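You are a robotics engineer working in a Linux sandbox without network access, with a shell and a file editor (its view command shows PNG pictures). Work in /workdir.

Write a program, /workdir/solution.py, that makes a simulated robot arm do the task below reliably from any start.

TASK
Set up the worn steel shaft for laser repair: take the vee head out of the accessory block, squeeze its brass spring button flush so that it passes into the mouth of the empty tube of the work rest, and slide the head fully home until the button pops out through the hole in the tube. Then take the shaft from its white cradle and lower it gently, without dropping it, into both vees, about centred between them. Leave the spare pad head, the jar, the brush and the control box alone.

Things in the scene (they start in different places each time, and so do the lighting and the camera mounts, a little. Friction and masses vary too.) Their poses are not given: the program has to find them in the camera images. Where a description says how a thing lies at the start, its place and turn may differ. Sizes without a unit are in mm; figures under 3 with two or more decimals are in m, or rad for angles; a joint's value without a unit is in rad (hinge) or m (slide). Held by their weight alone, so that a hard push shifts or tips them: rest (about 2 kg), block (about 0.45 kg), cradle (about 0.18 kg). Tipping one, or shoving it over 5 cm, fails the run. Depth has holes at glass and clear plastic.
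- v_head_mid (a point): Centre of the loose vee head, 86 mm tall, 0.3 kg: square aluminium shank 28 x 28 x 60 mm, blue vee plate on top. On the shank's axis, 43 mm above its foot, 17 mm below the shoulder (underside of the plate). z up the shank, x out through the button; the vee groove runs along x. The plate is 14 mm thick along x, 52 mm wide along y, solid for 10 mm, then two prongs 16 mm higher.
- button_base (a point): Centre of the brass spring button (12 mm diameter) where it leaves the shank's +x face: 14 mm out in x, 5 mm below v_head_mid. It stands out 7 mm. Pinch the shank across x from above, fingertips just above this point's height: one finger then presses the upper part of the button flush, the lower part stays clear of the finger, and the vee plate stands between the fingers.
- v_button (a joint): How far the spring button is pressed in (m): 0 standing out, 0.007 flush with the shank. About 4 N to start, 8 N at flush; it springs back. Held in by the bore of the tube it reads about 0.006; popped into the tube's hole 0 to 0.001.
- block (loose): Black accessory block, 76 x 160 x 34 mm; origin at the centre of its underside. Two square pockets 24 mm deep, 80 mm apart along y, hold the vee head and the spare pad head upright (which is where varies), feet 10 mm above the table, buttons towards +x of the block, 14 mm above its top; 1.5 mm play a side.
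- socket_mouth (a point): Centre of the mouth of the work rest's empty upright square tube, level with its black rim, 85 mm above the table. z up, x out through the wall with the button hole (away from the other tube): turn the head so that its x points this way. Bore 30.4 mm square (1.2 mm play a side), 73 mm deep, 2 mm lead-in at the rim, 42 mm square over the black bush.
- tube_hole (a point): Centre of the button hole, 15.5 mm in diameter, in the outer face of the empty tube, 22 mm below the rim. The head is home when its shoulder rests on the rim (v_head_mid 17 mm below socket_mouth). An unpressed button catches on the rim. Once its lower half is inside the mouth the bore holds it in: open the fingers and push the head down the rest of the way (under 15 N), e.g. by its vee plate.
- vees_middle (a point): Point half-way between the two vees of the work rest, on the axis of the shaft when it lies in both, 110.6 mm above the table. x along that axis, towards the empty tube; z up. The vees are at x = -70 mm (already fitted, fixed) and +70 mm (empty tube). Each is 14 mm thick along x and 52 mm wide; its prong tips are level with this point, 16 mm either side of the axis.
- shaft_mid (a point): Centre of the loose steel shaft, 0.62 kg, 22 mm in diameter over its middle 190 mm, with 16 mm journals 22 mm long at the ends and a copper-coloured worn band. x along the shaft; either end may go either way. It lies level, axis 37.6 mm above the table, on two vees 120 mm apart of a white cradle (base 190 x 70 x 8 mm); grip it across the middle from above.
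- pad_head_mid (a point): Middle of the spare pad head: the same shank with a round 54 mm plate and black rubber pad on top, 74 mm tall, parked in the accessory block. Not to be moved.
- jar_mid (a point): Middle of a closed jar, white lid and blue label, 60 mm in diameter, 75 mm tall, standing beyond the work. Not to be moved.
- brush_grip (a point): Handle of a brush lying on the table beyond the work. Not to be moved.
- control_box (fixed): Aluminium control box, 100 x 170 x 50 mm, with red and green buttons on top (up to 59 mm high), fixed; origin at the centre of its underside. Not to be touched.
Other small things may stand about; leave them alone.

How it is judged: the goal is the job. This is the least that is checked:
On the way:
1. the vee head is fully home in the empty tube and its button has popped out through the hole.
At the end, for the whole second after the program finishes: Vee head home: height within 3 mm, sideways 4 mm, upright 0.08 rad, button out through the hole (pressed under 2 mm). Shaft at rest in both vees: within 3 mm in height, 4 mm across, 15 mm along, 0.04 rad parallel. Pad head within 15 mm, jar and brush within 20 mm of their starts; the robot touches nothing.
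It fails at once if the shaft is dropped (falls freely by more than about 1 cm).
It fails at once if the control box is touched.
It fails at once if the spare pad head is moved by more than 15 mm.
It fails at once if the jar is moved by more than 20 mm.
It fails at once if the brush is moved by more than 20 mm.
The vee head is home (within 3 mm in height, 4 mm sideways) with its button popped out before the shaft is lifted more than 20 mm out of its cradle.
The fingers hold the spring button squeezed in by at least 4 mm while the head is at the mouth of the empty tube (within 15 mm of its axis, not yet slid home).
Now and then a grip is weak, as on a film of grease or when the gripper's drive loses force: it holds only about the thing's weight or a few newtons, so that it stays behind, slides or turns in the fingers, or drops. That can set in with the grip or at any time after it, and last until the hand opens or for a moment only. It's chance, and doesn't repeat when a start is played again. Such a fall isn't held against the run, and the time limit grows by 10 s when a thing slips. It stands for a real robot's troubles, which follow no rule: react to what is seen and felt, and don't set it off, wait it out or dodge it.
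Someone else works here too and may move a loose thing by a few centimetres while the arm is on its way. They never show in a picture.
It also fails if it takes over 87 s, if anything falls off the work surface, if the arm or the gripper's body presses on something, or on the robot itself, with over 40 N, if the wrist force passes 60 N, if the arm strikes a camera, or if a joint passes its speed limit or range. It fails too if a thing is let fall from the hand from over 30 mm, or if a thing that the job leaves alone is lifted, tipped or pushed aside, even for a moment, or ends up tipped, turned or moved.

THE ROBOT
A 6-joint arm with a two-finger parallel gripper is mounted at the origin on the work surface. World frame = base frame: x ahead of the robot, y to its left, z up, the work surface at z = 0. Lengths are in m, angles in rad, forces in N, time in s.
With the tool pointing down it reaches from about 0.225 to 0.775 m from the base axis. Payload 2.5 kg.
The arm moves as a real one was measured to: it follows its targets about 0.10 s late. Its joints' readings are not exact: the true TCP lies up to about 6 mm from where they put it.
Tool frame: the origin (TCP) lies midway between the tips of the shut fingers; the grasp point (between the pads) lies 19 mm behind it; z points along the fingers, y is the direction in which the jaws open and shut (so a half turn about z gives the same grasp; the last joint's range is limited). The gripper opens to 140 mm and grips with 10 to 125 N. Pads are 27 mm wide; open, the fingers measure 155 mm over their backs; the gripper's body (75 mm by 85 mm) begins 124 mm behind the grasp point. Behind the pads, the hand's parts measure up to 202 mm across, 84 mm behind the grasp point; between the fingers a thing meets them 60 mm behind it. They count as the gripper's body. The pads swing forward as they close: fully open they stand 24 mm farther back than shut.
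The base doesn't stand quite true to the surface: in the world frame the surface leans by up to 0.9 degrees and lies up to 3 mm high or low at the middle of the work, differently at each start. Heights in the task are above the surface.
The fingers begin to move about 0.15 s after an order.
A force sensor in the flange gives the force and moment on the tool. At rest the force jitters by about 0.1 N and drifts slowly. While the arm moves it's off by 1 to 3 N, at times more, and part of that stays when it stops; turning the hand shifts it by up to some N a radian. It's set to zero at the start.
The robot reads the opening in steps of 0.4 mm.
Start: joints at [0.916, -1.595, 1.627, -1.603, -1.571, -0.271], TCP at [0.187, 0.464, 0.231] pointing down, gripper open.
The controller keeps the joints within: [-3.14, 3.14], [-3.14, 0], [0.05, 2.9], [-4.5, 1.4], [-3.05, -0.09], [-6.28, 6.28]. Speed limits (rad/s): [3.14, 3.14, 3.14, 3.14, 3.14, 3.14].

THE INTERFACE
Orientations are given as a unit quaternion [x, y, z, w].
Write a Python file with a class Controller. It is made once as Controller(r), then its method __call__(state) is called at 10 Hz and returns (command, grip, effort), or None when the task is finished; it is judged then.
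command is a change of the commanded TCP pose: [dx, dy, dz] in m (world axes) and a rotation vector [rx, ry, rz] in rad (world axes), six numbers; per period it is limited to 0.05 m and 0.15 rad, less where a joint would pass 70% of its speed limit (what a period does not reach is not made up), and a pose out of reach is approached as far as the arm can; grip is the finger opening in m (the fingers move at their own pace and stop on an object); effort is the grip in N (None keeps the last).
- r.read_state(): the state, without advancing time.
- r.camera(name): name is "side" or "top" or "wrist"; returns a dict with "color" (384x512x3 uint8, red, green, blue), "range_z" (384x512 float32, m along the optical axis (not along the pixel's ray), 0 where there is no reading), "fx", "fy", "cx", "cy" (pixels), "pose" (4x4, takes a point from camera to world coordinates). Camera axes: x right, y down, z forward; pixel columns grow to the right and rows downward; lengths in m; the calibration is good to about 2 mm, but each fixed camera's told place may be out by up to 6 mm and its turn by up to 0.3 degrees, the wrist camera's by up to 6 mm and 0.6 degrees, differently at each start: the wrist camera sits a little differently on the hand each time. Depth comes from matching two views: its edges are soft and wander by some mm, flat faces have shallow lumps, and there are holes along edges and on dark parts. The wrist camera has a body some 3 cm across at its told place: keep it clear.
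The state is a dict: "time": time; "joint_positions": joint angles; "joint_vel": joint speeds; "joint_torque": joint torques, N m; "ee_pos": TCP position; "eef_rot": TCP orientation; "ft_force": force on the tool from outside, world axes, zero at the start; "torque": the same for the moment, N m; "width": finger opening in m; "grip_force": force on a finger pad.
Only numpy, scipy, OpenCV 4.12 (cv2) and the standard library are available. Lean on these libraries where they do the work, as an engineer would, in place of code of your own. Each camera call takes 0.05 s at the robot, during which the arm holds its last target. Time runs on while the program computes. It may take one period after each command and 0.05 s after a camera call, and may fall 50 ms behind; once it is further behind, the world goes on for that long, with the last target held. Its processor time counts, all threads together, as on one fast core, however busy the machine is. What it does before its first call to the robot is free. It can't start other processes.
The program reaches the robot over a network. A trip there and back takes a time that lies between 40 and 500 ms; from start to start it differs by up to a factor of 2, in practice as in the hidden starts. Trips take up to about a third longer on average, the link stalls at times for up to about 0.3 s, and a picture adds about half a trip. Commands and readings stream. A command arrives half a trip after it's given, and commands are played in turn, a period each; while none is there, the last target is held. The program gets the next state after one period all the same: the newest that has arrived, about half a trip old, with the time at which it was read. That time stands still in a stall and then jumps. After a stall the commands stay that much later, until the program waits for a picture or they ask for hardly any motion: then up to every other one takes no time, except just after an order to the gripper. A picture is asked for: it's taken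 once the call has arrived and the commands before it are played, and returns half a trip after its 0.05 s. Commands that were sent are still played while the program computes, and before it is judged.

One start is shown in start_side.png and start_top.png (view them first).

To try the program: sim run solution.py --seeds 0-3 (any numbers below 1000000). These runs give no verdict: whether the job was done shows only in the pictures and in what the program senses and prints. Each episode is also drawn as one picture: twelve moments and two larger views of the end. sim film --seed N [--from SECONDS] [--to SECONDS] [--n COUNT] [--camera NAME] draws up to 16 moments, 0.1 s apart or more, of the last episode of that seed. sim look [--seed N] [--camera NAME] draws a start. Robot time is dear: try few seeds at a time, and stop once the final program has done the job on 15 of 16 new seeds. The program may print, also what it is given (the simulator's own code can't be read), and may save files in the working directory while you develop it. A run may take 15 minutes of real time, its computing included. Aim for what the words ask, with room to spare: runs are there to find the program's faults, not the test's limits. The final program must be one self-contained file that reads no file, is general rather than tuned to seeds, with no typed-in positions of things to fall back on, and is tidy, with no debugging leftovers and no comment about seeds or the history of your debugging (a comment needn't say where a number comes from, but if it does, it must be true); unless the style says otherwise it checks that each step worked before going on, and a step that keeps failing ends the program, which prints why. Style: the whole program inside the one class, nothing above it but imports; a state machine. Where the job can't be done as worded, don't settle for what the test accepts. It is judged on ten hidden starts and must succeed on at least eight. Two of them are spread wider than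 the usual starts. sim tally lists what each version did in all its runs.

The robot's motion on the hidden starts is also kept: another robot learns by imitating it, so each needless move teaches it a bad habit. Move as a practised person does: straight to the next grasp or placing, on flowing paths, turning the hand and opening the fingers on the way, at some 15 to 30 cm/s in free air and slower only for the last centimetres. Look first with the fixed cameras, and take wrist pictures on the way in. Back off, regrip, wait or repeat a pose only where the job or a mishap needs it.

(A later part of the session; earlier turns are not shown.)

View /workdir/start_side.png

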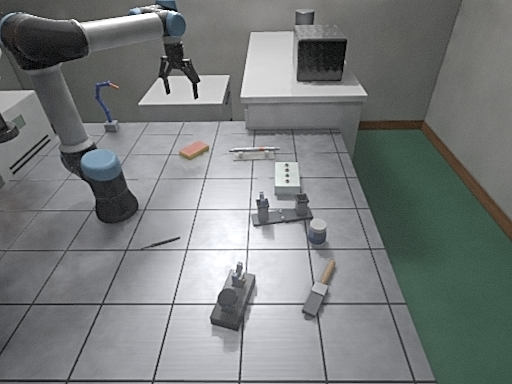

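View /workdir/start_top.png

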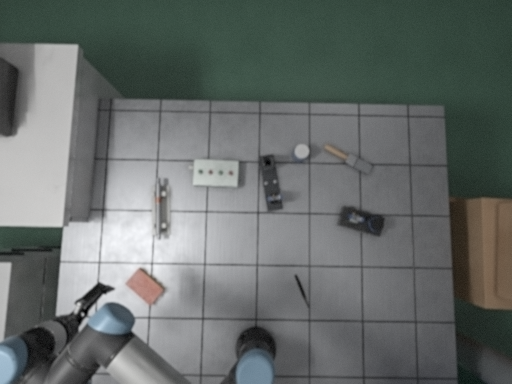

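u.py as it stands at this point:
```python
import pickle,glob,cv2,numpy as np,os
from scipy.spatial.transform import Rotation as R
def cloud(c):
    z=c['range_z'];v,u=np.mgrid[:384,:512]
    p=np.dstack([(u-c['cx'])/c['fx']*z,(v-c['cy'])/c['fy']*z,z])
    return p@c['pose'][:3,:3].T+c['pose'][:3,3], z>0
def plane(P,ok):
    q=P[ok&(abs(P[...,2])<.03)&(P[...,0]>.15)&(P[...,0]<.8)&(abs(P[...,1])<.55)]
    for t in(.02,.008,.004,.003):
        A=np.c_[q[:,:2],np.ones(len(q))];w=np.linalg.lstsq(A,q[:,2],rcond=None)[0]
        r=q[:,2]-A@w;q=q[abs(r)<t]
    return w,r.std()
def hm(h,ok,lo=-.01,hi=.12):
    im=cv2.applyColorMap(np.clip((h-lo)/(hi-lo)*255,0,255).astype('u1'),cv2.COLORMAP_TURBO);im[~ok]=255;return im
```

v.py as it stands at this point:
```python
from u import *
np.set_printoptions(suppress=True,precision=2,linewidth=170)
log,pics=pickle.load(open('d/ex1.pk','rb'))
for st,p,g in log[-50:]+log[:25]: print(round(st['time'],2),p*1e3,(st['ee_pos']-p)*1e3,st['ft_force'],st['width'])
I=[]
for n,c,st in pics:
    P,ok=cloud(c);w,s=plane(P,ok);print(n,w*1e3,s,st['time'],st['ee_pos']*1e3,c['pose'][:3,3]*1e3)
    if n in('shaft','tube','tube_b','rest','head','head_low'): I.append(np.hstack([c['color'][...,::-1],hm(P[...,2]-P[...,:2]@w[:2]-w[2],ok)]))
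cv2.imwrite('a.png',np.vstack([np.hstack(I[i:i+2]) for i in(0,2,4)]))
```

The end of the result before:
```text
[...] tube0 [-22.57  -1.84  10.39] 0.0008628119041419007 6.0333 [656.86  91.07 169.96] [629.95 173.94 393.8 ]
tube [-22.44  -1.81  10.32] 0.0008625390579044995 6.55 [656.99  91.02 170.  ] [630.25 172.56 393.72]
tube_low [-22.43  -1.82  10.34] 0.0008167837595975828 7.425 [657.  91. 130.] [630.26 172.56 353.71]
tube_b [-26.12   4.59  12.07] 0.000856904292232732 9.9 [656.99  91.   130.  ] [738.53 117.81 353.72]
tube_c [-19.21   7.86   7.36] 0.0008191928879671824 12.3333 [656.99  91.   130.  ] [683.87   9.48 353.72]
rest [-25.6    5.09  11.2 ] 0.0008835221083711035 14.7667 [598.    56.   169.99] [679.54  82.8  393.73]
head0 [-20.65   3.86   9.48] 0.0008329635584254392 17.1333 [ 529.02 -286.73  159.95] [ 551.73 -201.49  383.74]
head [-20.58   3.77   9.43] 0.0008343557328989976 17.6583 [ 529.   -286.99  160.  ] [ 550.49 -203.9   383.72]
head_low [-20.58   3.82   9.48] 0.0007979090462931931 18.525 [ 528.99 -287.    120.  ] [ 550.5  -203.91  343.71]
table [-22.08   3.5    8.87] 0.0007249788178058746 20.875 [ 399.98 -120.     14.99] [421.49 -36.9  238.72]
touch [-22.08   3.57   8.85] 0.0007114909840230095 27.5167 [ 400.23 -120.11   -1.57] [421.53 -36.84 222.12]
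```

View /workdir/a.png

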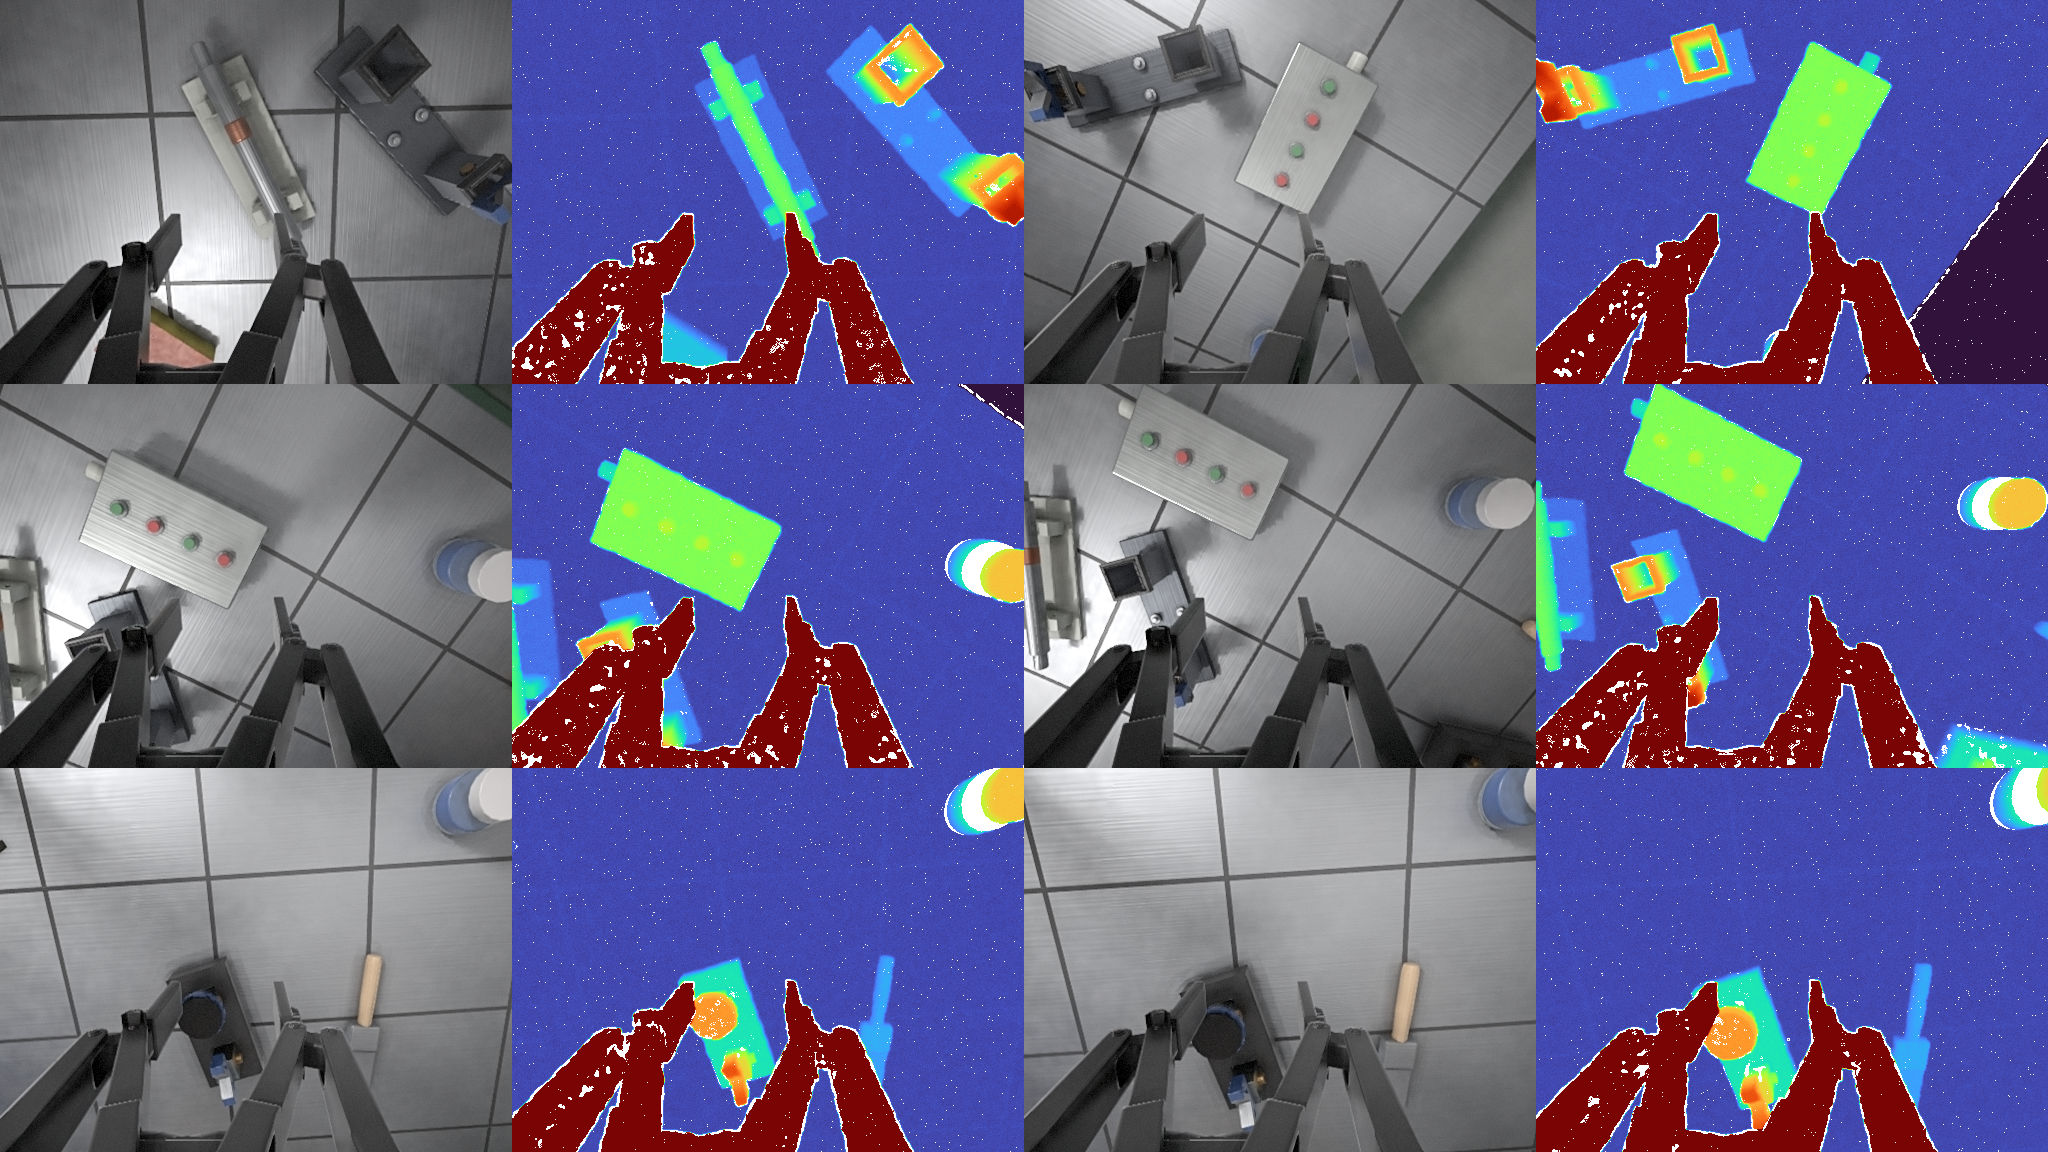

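```bash
cd /workdir; cat > cal.py <<'E'
from u import *
np.set_printoptions(suppress=True,precision=2,linewidth=170)
X=np.load('d/grip.npy')
def fit(Y,n,d,lo,hi):
    n=np.array(n,float);n/=np.linalg.norm(n);Y=Y[((Y>np.array(lo)/1e3)&(Y<np.array(hi)/1e3)).all(1)];d/=1e3
    for t in(.002,.001,.001,.001):
        k=abs(Y@n-d)<t;m=Y[k].mean(0);v=np.linalg.eigh(np.cov(Y[k].T))[1][:,0];n=v*np.sign(v@n);d=n@m
    print(k.sum()//8,n*100,round(d*1e3,2),m*1e3);return n,d,m
def allf(X,sx,sy):
    return [fit(X,[1,0,0],7.78+sx,[-20,-100,-135],[30,100,-100]),fit(X,[0,1,0],-67.6+sy,[-10+sx,-80,-85],[4+sx,-60,-42]),fit(X,[0,1,0],72.5+sy,[-10+sx,60,-85],[4+sx,80,-42]),
 fit(X,[0,-76.73,64.12],-129.35-.767*sy,[-10+sx,40,-150],[4+sx,80,-108]),fit(X,[0,88.94,45.7],-124.19+.889*sy,[-10+sx,-90,-150],[4+sx,-60,-110])]
F=allf(X,0,0)
ex=F[0][0];ey=F[2][2]-F[1][2];ey=F[1][0]+F[2][0];ey-=ex*(ex@ey);ey/=np.linalg.norm(ey);Rn=np.array([ex,ey,np.cross(ex,ey)])
c=np.array([0,0,-.06]);Y=(X-c)@Rn.T+c+[.004,-.00245,0]
F=allf(Y,4,-2.45)
k=(abs(abs(Y[:,1])-.073)<.002)&(Y[:,2]>-.08)&(Y[:,0]>.008);print('pad side',np.percentile(Y[k,0],[25,50,75])*1e3)
from scipy.spatial import cKDTree
Y=Y[::4];t=cKDTree(Y);_,i=t.query(Y,80);M=Y[i].mean(1);D=Y[i]-M[:,None];w,V=np.linalg.eigh(np.einsum('nki,nkj->nij',D,D));N=V[:,:,0];fl=w[:,0]/w[:,1]
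log,pics=pickle.load(open('d/ex1.pk','rb'))
_,c,st=pics[0];Rm=R.from_quat(st['eef_rot']).as_matrix();P,ok=cloud(c);Q=(P-st['ee_pos'])@Rm;ok&=Q[...,2]<-.01
ok=(cv2.erode(cv2.morphologyEx(ok.astype('u1'),cv2.MORPH_CLOSE,np.ones((2,2))),np.ones((7,7)))>0)&ok;Q=Q[ok]
Rr=np.eye(3);tt=np.zeros(3)
for it in range(40):
    X=Q@Rr.T+tt;d,i=t.query(X);r=((X-M[i])*N[i]).sum(1);k=(d<(.008 if it<15 else .002))&(fl[i]<.15)
    J=np.c_[np.cross(X,N[i]),N[i]][k];s=np.linalg.lstsq(J,-r[k],rcond=None)[0];dR=R.from_rotvec(s[:3]).as_matrix();Rr=dR@Rr;tt=dR@tt+s[3:]
print('corr',R.from_matrix(Rr).as_rotvec()*1e3,tt*1e3,r[k].std())
E4=np.eye(4);E4[:3,:3]=Rr;E4[:3,3]=tt
T0=np.eye(4);T0[:3,:3]=Rm;T0[:3,3]=st['ee_pos'];mount=np.linalg.inv(T0)@c['pose']
out={}
for n,c,st in pics:
    T=c['pose']@np.linalg.inv(mount);c=dict(c,pose=T@E4@mount);P,ok=cloud(c);w,s=plane(P,ok);h=P[...,2]-P[...,:2]@w[:2]-w[2]
    jar=P[ok&(abs(h-.075)<.002)&(np.linalg.norm(P[...,:2]-[.78,-.12],axis=2)<.1)]
    k=ok&(abs(h-.05)<.002)&(np.linalg.norm(P[...,:2]-[.68,.18],axis=2)<.12)
    n_,l,S,_=cv2.connectedComponentsWithStats(k.astype('u1'));b=''
    if n_>1:
        q=P[l==1+S[1:,4].argmax()];b=cv2.minAreaRect((q[:,:2]*1e3).astype('f4'));b=np.r_[b[0],b[1],b[2],np.median(h[k])*1e3]
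    print(n,w*1e3,'tcp h',round((T[2,3]-w@[T[0,3],T[1,3],1])*1e3,2),b);out[n]=(c,P,ok,h)
pickle.dump(out,open('d/ex1c.pk','wb'))
E
python3 cal.py; cat > v.py <<'E'
from u import *
o=pickle.load(open('d/ex1c.pk','rb'))
cv2.imwrite('a.png',np.hstack([cv2.resize(cv2.convertScaleAbs(o[n][0]['color'][...,::-1],alpha=1.7)[s],None,fx=4,fy=4,interpolation=cv2.INTER_CUBIC) for n,s in(('tube_c',np.s_[0:240,280:512]),('head_low',np.s_[144:384,130:300]))]))
cv2.imwrite('b.png',np.vstack([np.hstack([o[n][0]['color'][...,::-1] for n in L]) for L in(('tube_low','tube_c'),('table','touch'))]))
E
python3 v.py
```

View /workdir/b.png

```text
4304 [100.    -0.35   0.84] 6.73 [   7.81   23.48 -119.83]
827 [ -0.17 100.     0.52] -67.99 [ -2.96 -67.65 -65.39]
514 [ -0.1  100.     0.39] 72.29 [ -2.77  72.54 -65.29]
1218 [ -0.65 -76.77  64.07] -129.33 [  -2.51   59.37 -130.73]
664 [-0.66 88.77 46.03] -124.53 [  -3.64  -72.23 -131.29]
4284 [100.     0.     0.01] 11.22 [  11.23   20.68 -119.83]
826 [ -0.42 100.     0.09] -70.2 [  1.05 -70.14 -65.39]
516 [ -0.38 100.    -0.05] 70.08 [  1.14  70.06 -65.38]
1246 [  0.1  -76.48  64.42] -127.66 [   1.48   56.31 -131.31]
653 [-0.66 88.99 45.62] -126.48 [   0.29  -74.98 -130.99]
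pad side [12.45 12.74 13.04]
corr [-1.09  3.65  4.44] [ 3.18  3.46 -0.86] 0.00034712547630934737
start [-22.89  -4.99   8.67] tcp h 229.13 
shaft0 [-21.73   1.62   7.91] tcp h 111.8 [565.79 161.72   0.     0.     0.    48.1 ]
shaft [-21.69   1.55   7.92] tcp h 110.49 [565.44 172.33   0.     0.     0.    50.36]
tube0 [-23.43   1.97  11.48] tcp h 173.76 [669.03 168.44  98.58 167.2    3.83  49.97]
tube [-23.33   1.99  11.45] tcp h 173.7 [668.75 168.4   97.75 167.39   3.94  49.96]
tube_low [-23.33   1.97  11.47] tcp h 133.66 [668.48 168.33  98.39 167.4    3.83  49.99]
tube_b [-22.41   5.6   10.52] tcp h 133.69 [668.25 168.78  98.53 168.72   3.63  49.98]
tube_c [-18.28   4.24   7.94] tcp h 133.68 [668.39 169.04  97.93 169.38   3.73  50.  ]
rest [-21.88   6.1    9.9 ] tcp h 172.84 [667.25 169.93  97.87 168.19   3.71  49.98]
head0 [-19.36   7.53  10.75] tcp h 161.66 
head [-19.33   7.46  10.73] tcp h 161.63 
head_low [-19.32   7.51  10.78] tcp h 121.58 
table [-20.82   7.2    9.73] tcp h 14.46 
touch [-20.81   7.27   9.71] tcp h -2.07
```

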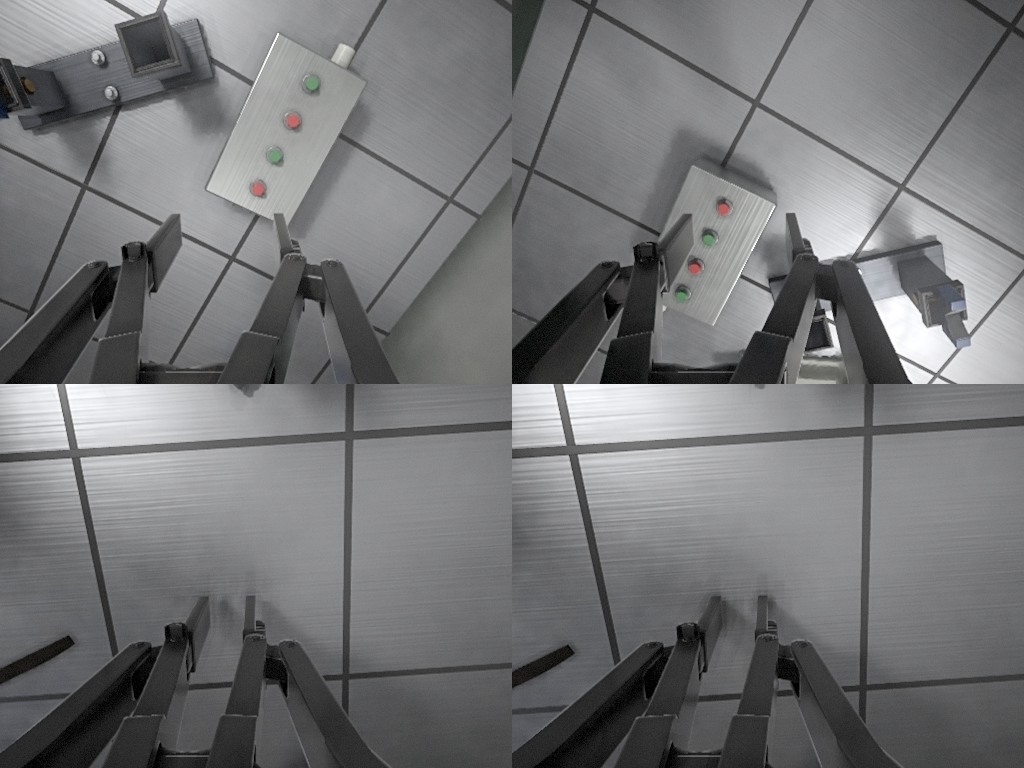

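```bash
cd /workdir; cat > v.py <<'E'
from u import *
o=pickle.load(open('d/ex1c.pk','rb'))
def pts(ns,c,r):
    L=[];C=[]
    for n in ns:
        cam,P,ok,h=o[n];k=ok&(h>.003)&(h<.118)&(np.linalg.norm(P[...,:2]-c,axis=2)<r)&(cam['range_z']>.235);L.append(np.c_[P[k][:,:2],h[k]]);C.append(cam['color'][k][:,::-1])
    return np.vstack(L),np.vstack(C)
im=np.full((1500,2000,3),255,'u1')
for i in range(0,2000,40): im[:,i]=225
for i in range(0,1500,40): im[i]=225
def plot(Q,C,a,b,o,s=4000):
    u=(Q[:,a]*s+o[0]).astype(int);v=(-Q[:,b]*s+o[1]).astype(int);k=(u>=0)&(v>=0)&(u<1999)&(v<1499);im[v[k],u[k]]=C[k];im[v[k]+1,u[k]]=C[k]
def show(ns,c,r,lo,hi,org):
    Q,C=pts(ns,c,r);b=Q[(Q[:,2]>lo)&(Q[:,2]<hi)]
    g=np.zeros((400,400),'u1');ij=((b[:,:2]-c)*500+200).astype(int);g[ij[:,0],ij[:,1]]=1;g=cv2.morphologyEx(g,cv2.MORPH_CLOSE,np.ones((2,2)));g=cv2.morphologyEx(g,cv2.MORPH_OPEN,np.ones((3,3)));_,l,S,_=cv2.connectedComponentsWithStats(cv2.dilate(g,np.ones((5,5))));b=b[l[ij[:,0],ij[:,1]]==1+S[1:,4].argmax()]
    (x,y),(w,h),a=cv2.minAreaRect((b[:,:2]*1e3).astype('f4'));a=np.radians(a if w>h else a-90);print(x,y,w,h,a,np.median(b[:,2]))
    Q=(Q-[x/1e3,y/1e3,0])@R.from_euler('z',a).as_matrix();k=abs(Q[:,1])<.045;Q=Q[k];C=C[k]
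    col=hm(Q[:,2:],np.ones((len(Q),1),bool))[:,0]
    plot(Q,col,0,1,(org[0],org[1]+200));plot(Q,C,0,2,org);return Q,C
Q,C=show(['shaft','tube','tube_low','tube_c','rest'],[.5,.17],.13,.010,.014,(480,480));plot(Q[Q[:,0]*1>0],C[Q[:,0]*1>0],1,2,(1200,480));plot(Q[Q[:,0]<0],C[Q[:,0]<0],1,2,(1600,480))
show(['head','head_low'],[.52,-.33],.11,.032,.036,(1480,1120))
show(['shaft','start'],[.45,.32],.14,.006,.010,(520,1120))
cv2.imwrite('a.png',im)
E
python3 v.py
```

View /workdir/a.png

```text
487.4683837890625 142.35910034179688 199.70079040527344 75.23521423339844 0.8337955235713493 0.011833642815218155
495.7648620605469 -371.6646728515625 75.72005462646484 149.70626831054688 -1.3316730898874993 0.033746932098777126
457.0281982421875 294.6689147949219 201.66064453125 75.7705078125 0.44674131140867074 0.007822502176057282
```

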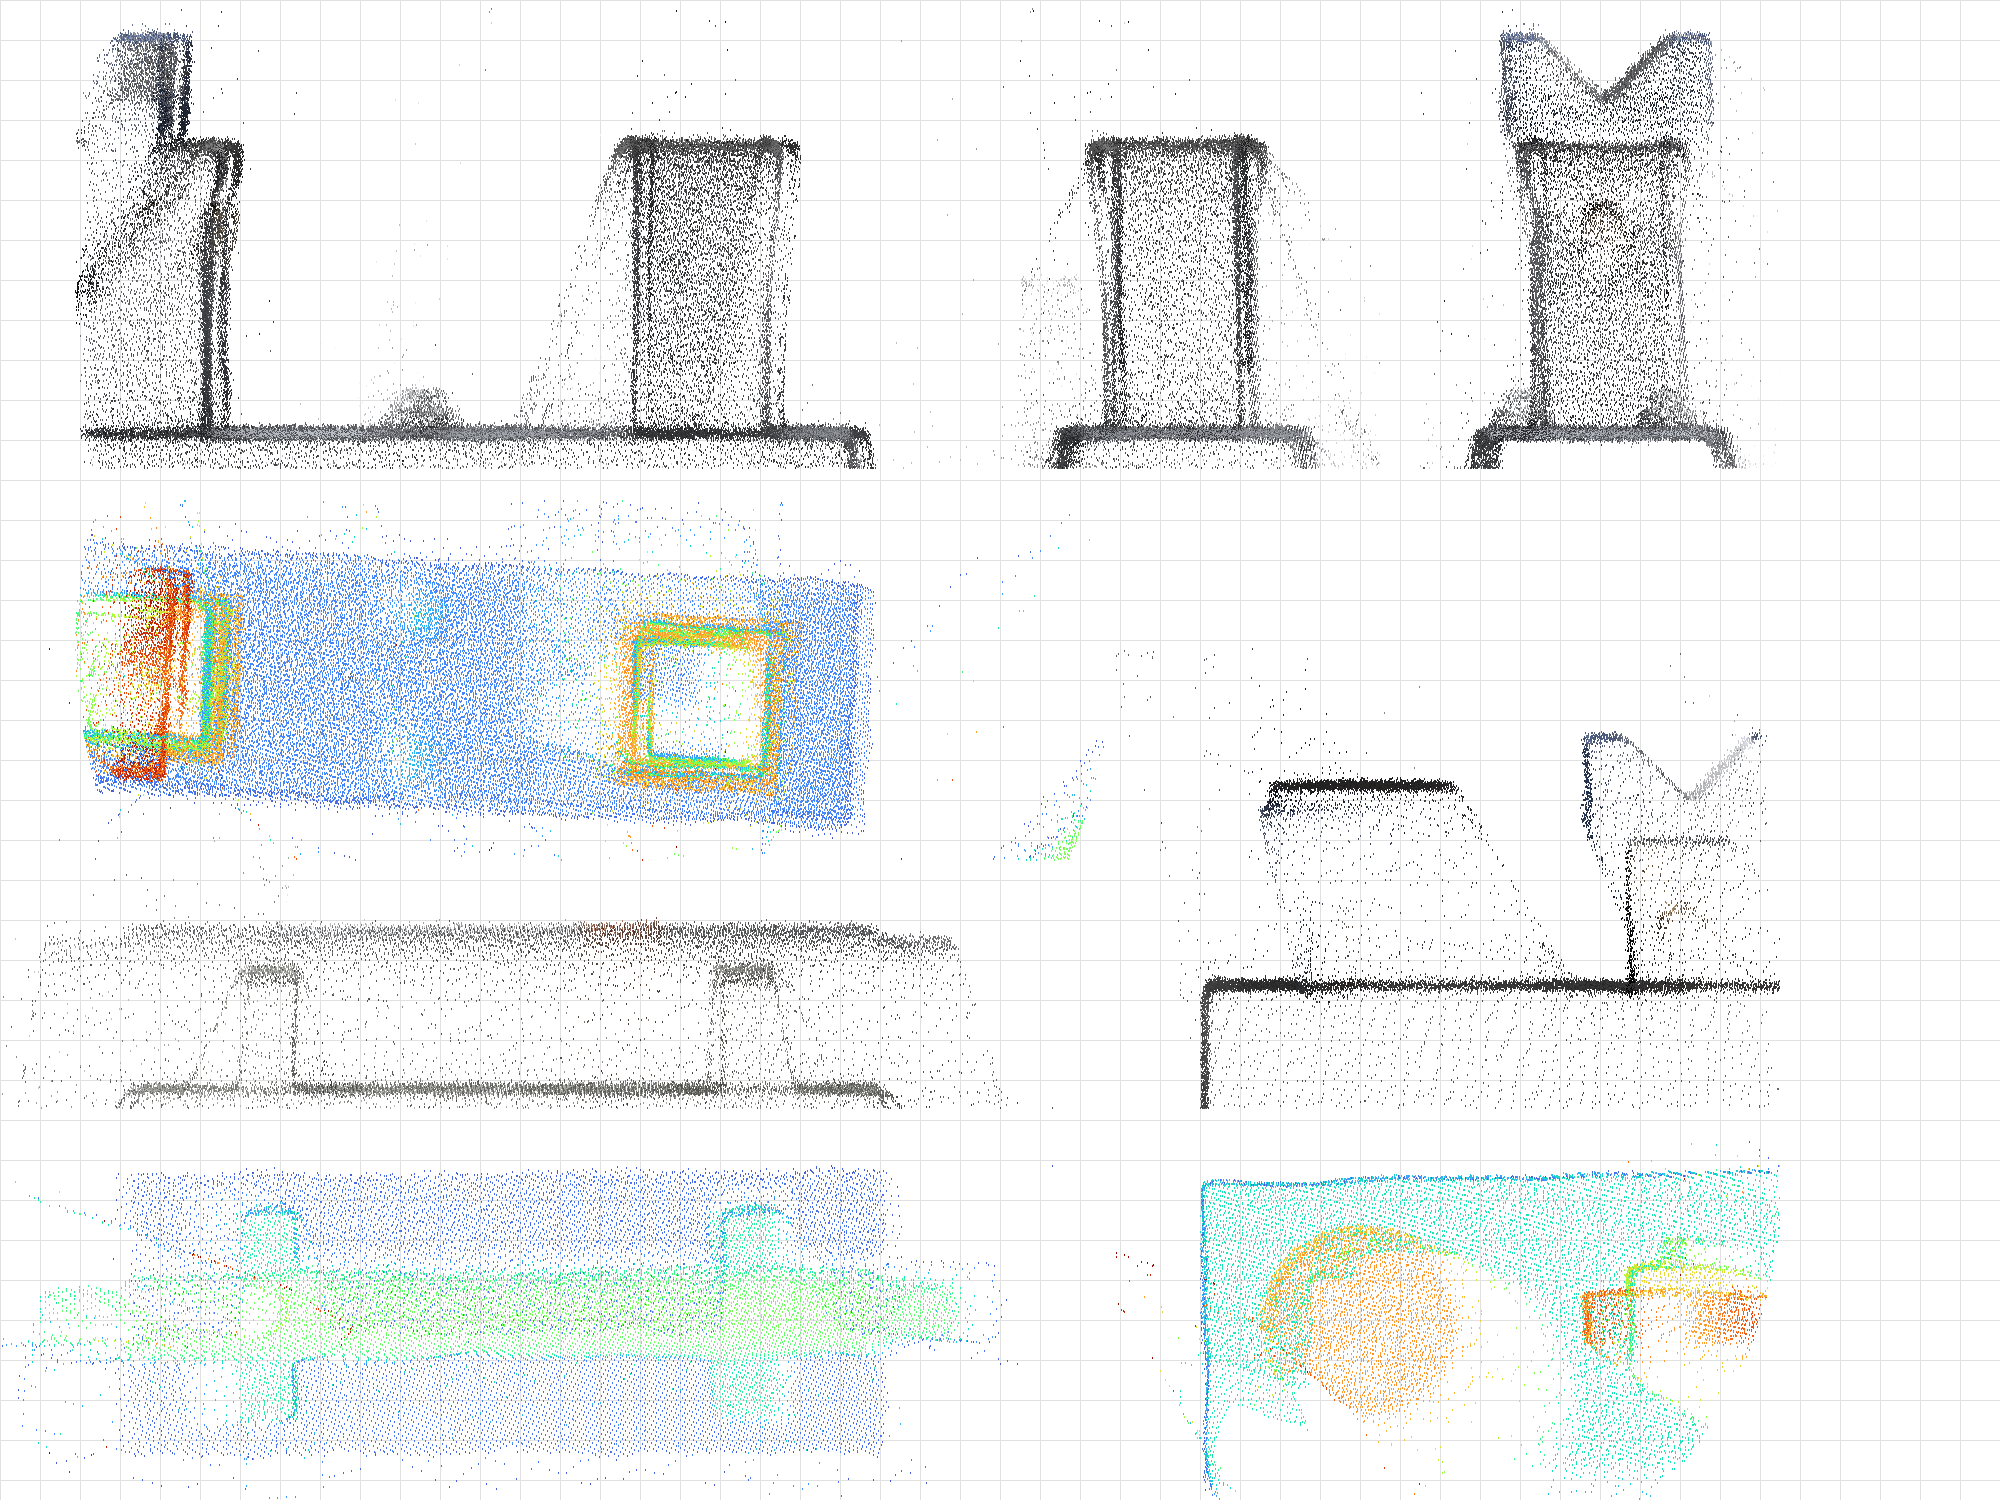

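```bash
cd /workdir; cat > m.py <<'E'
from u import *
from scipy.optimize import least_squares
def box(q,c,s):
    d=abs(q-np.array(c)/1e3)-np.array(s)/2e3
    return np.linalg.norm(np.maximum(d,0),axis=1)+np.minimum(d.max(1),0)
def plate(q,z): return np.maximum(box(q,(0,0,z+13),(14,52,26)),(q[:,2]-(z+10)/1e3-abs(q[:,1]))*.7071)
def rest(q,tw=38):
    f=q+[.14,0,0];t=lambda p:np.minimum(box(p,(0,0,48),(tw,tw,72)),box(p,(0,0,81),(42,42,8)))
    return np.min([np.maximum(t(q),-box(q,(0,0,112),(30.4,30.4,200))),t(f),plate(f,85),box(q,(-70,0,6),(220,60,12)),q[:,2]],0)
def fit(Q,f,x):
    def res(x): return f((Q-[x[0],x[1],0])@R.from_euler('z',x[2]).as_matrix())*1e3
    for s in(3,1,.6): x=least_squares(res,x,loss='cauchy',f_scale=s,x_scale=[.001,.001,.01]).x
    return x
def edges(c,s):
    c=np.array(c)/1e3;s=np.array(s)/2e3;p=[c+s*[a,b,1] for a,b in((1,1),(1,-1),(-1,-1),(-1,1))];return [(p[i],p[i-1]) for i in range(4)]
if __name__=='__main__':
  o=pickle.load(open('d/ex1c.pk','rb'));I=[]
  for n in['shaft0','shaft','tube0','tube','tube_low','tube_c','rest']:
    cam,P,ok,h=o[n];k=ok&(h>.003)&(h<.118)&(np.linalg.norm(P[...,:2]-[.487,.142],axis=2)<.13)&(cam['range_z']>.235);Q=np.c_[P[k][:,:2],h[k]]
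    x=fit(Q,rest,[.537,.19,.78]);print(n,x*1e3,[round(np.log1p((rest((Q-[x[0],x[1],0])@R.from_euler('z',x[2]).as_matrix(),tw)*1e3)**2).mean(),3) for tw in(35,36,37,38,39,40)])
    w,_=plane(P,ok);im=cv2.resize(cv2.convertScaleAbs(cam['color'][...,::-1],alpha=2),None,fx=4,fy=4,interpolation=cv2.INTER_CUBIC);U=[]
    nrm=np.r_[-w[:2],1]
    for e in edges((0,0,81),(42,42,8))+edges((0,0,81),(34.4,34.4,8))+edges((-70,0,6),(220,60,12))+edges((-140,0,98),(14,52,26)):
        W=np.array(e)@R.from_euler('z',x[2]).as_matrix().T+[x[0],x[1],0];W[:,2]+=W[:,:2]@w[:2]+w[2];c=(W-cam['pose'][:3,3])@cam['pose'][:3,:3]
        uv=((c[:,:2]/c[:,2:]*cam['fx']+[cam['cx'],cam['cy']]+.5)*4-.5);U.append(uv);cv2.line(im,*[tuple(map(int,np.round(p))) for p in uv],(0,0,255),1)
    m=np.vstack(U[8:12]).mean(0).astype(int);im=cv2.copyMakeBorder(im,500,500,500,500,0);I.append(im[m[1]+100:m[1]+900,m[0]:m[0]+1000])
  cv2.imwrite('a.png',np.vstack([np.hstack([I[1],I[3]]),np.hstack([I[4],I[6]])]))
  a,b=o['table'][0]['range_z'],o['touch'][0]['range_z'];a,b=o['tube'][0]['range_z'],o['head'][0]['range_z'];print(((a<.23)&(a>0)&(b>.3)).sum(),((b<.23)&(b>0)&(a>.3)).sum())
E
python3 m.py
```

View /workdir/a.png

```text
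shaft0 [530.25775481 181.37497921 782.40467738] [np.float64(0.915), np.float64(0.872), np.float64(0.86), np.float64(0.883), np.float64(0.931), np.float64(0.986)]
shaft [530.26306472 181.48336861 782.3798507 ] [np.float64(0.905), np.float64(0.865), np.float64(0.853), np.float64(0.873), np.float64(0.918), np.float64(0.972)]
tube0 [527.66144466 178.56028068 782.75754456] [np.float64(0.757), np.float64(0.746), np.float64(0.759), np.float64(0.788), np.float64(0.823), np.float64(0.856)]
tube [527.6345875  178.42660239 780.98196209] [np.float64(0.788), np.float64(0.768), np.float64(0.775), np.float64(0.802), np.float64(0.837), np.float64(0.871)]
tube_low [527.54232845 178.09235613 775.36349331] [np.float64(0.769), np.float64(0.725), np.float64(0.709), np.float64(0.726), np.float64(0.767), np.float64(0.818)]
tube_c [527.60011737 179.58053101 775.30004053] [np.float64(1.242), np.float64(1.203), np.float64(1.189), np.float64(1.204), np.float64(1.243), np.float64(1.295)]
rest [526.15894378 180.62085288 779.9294546 ] [np.float64(1.32), np.float64(1.274), np.float64(1.254), np.float64(1.265), np.float64(1.298), np.float64(1.341)]
0 0
```

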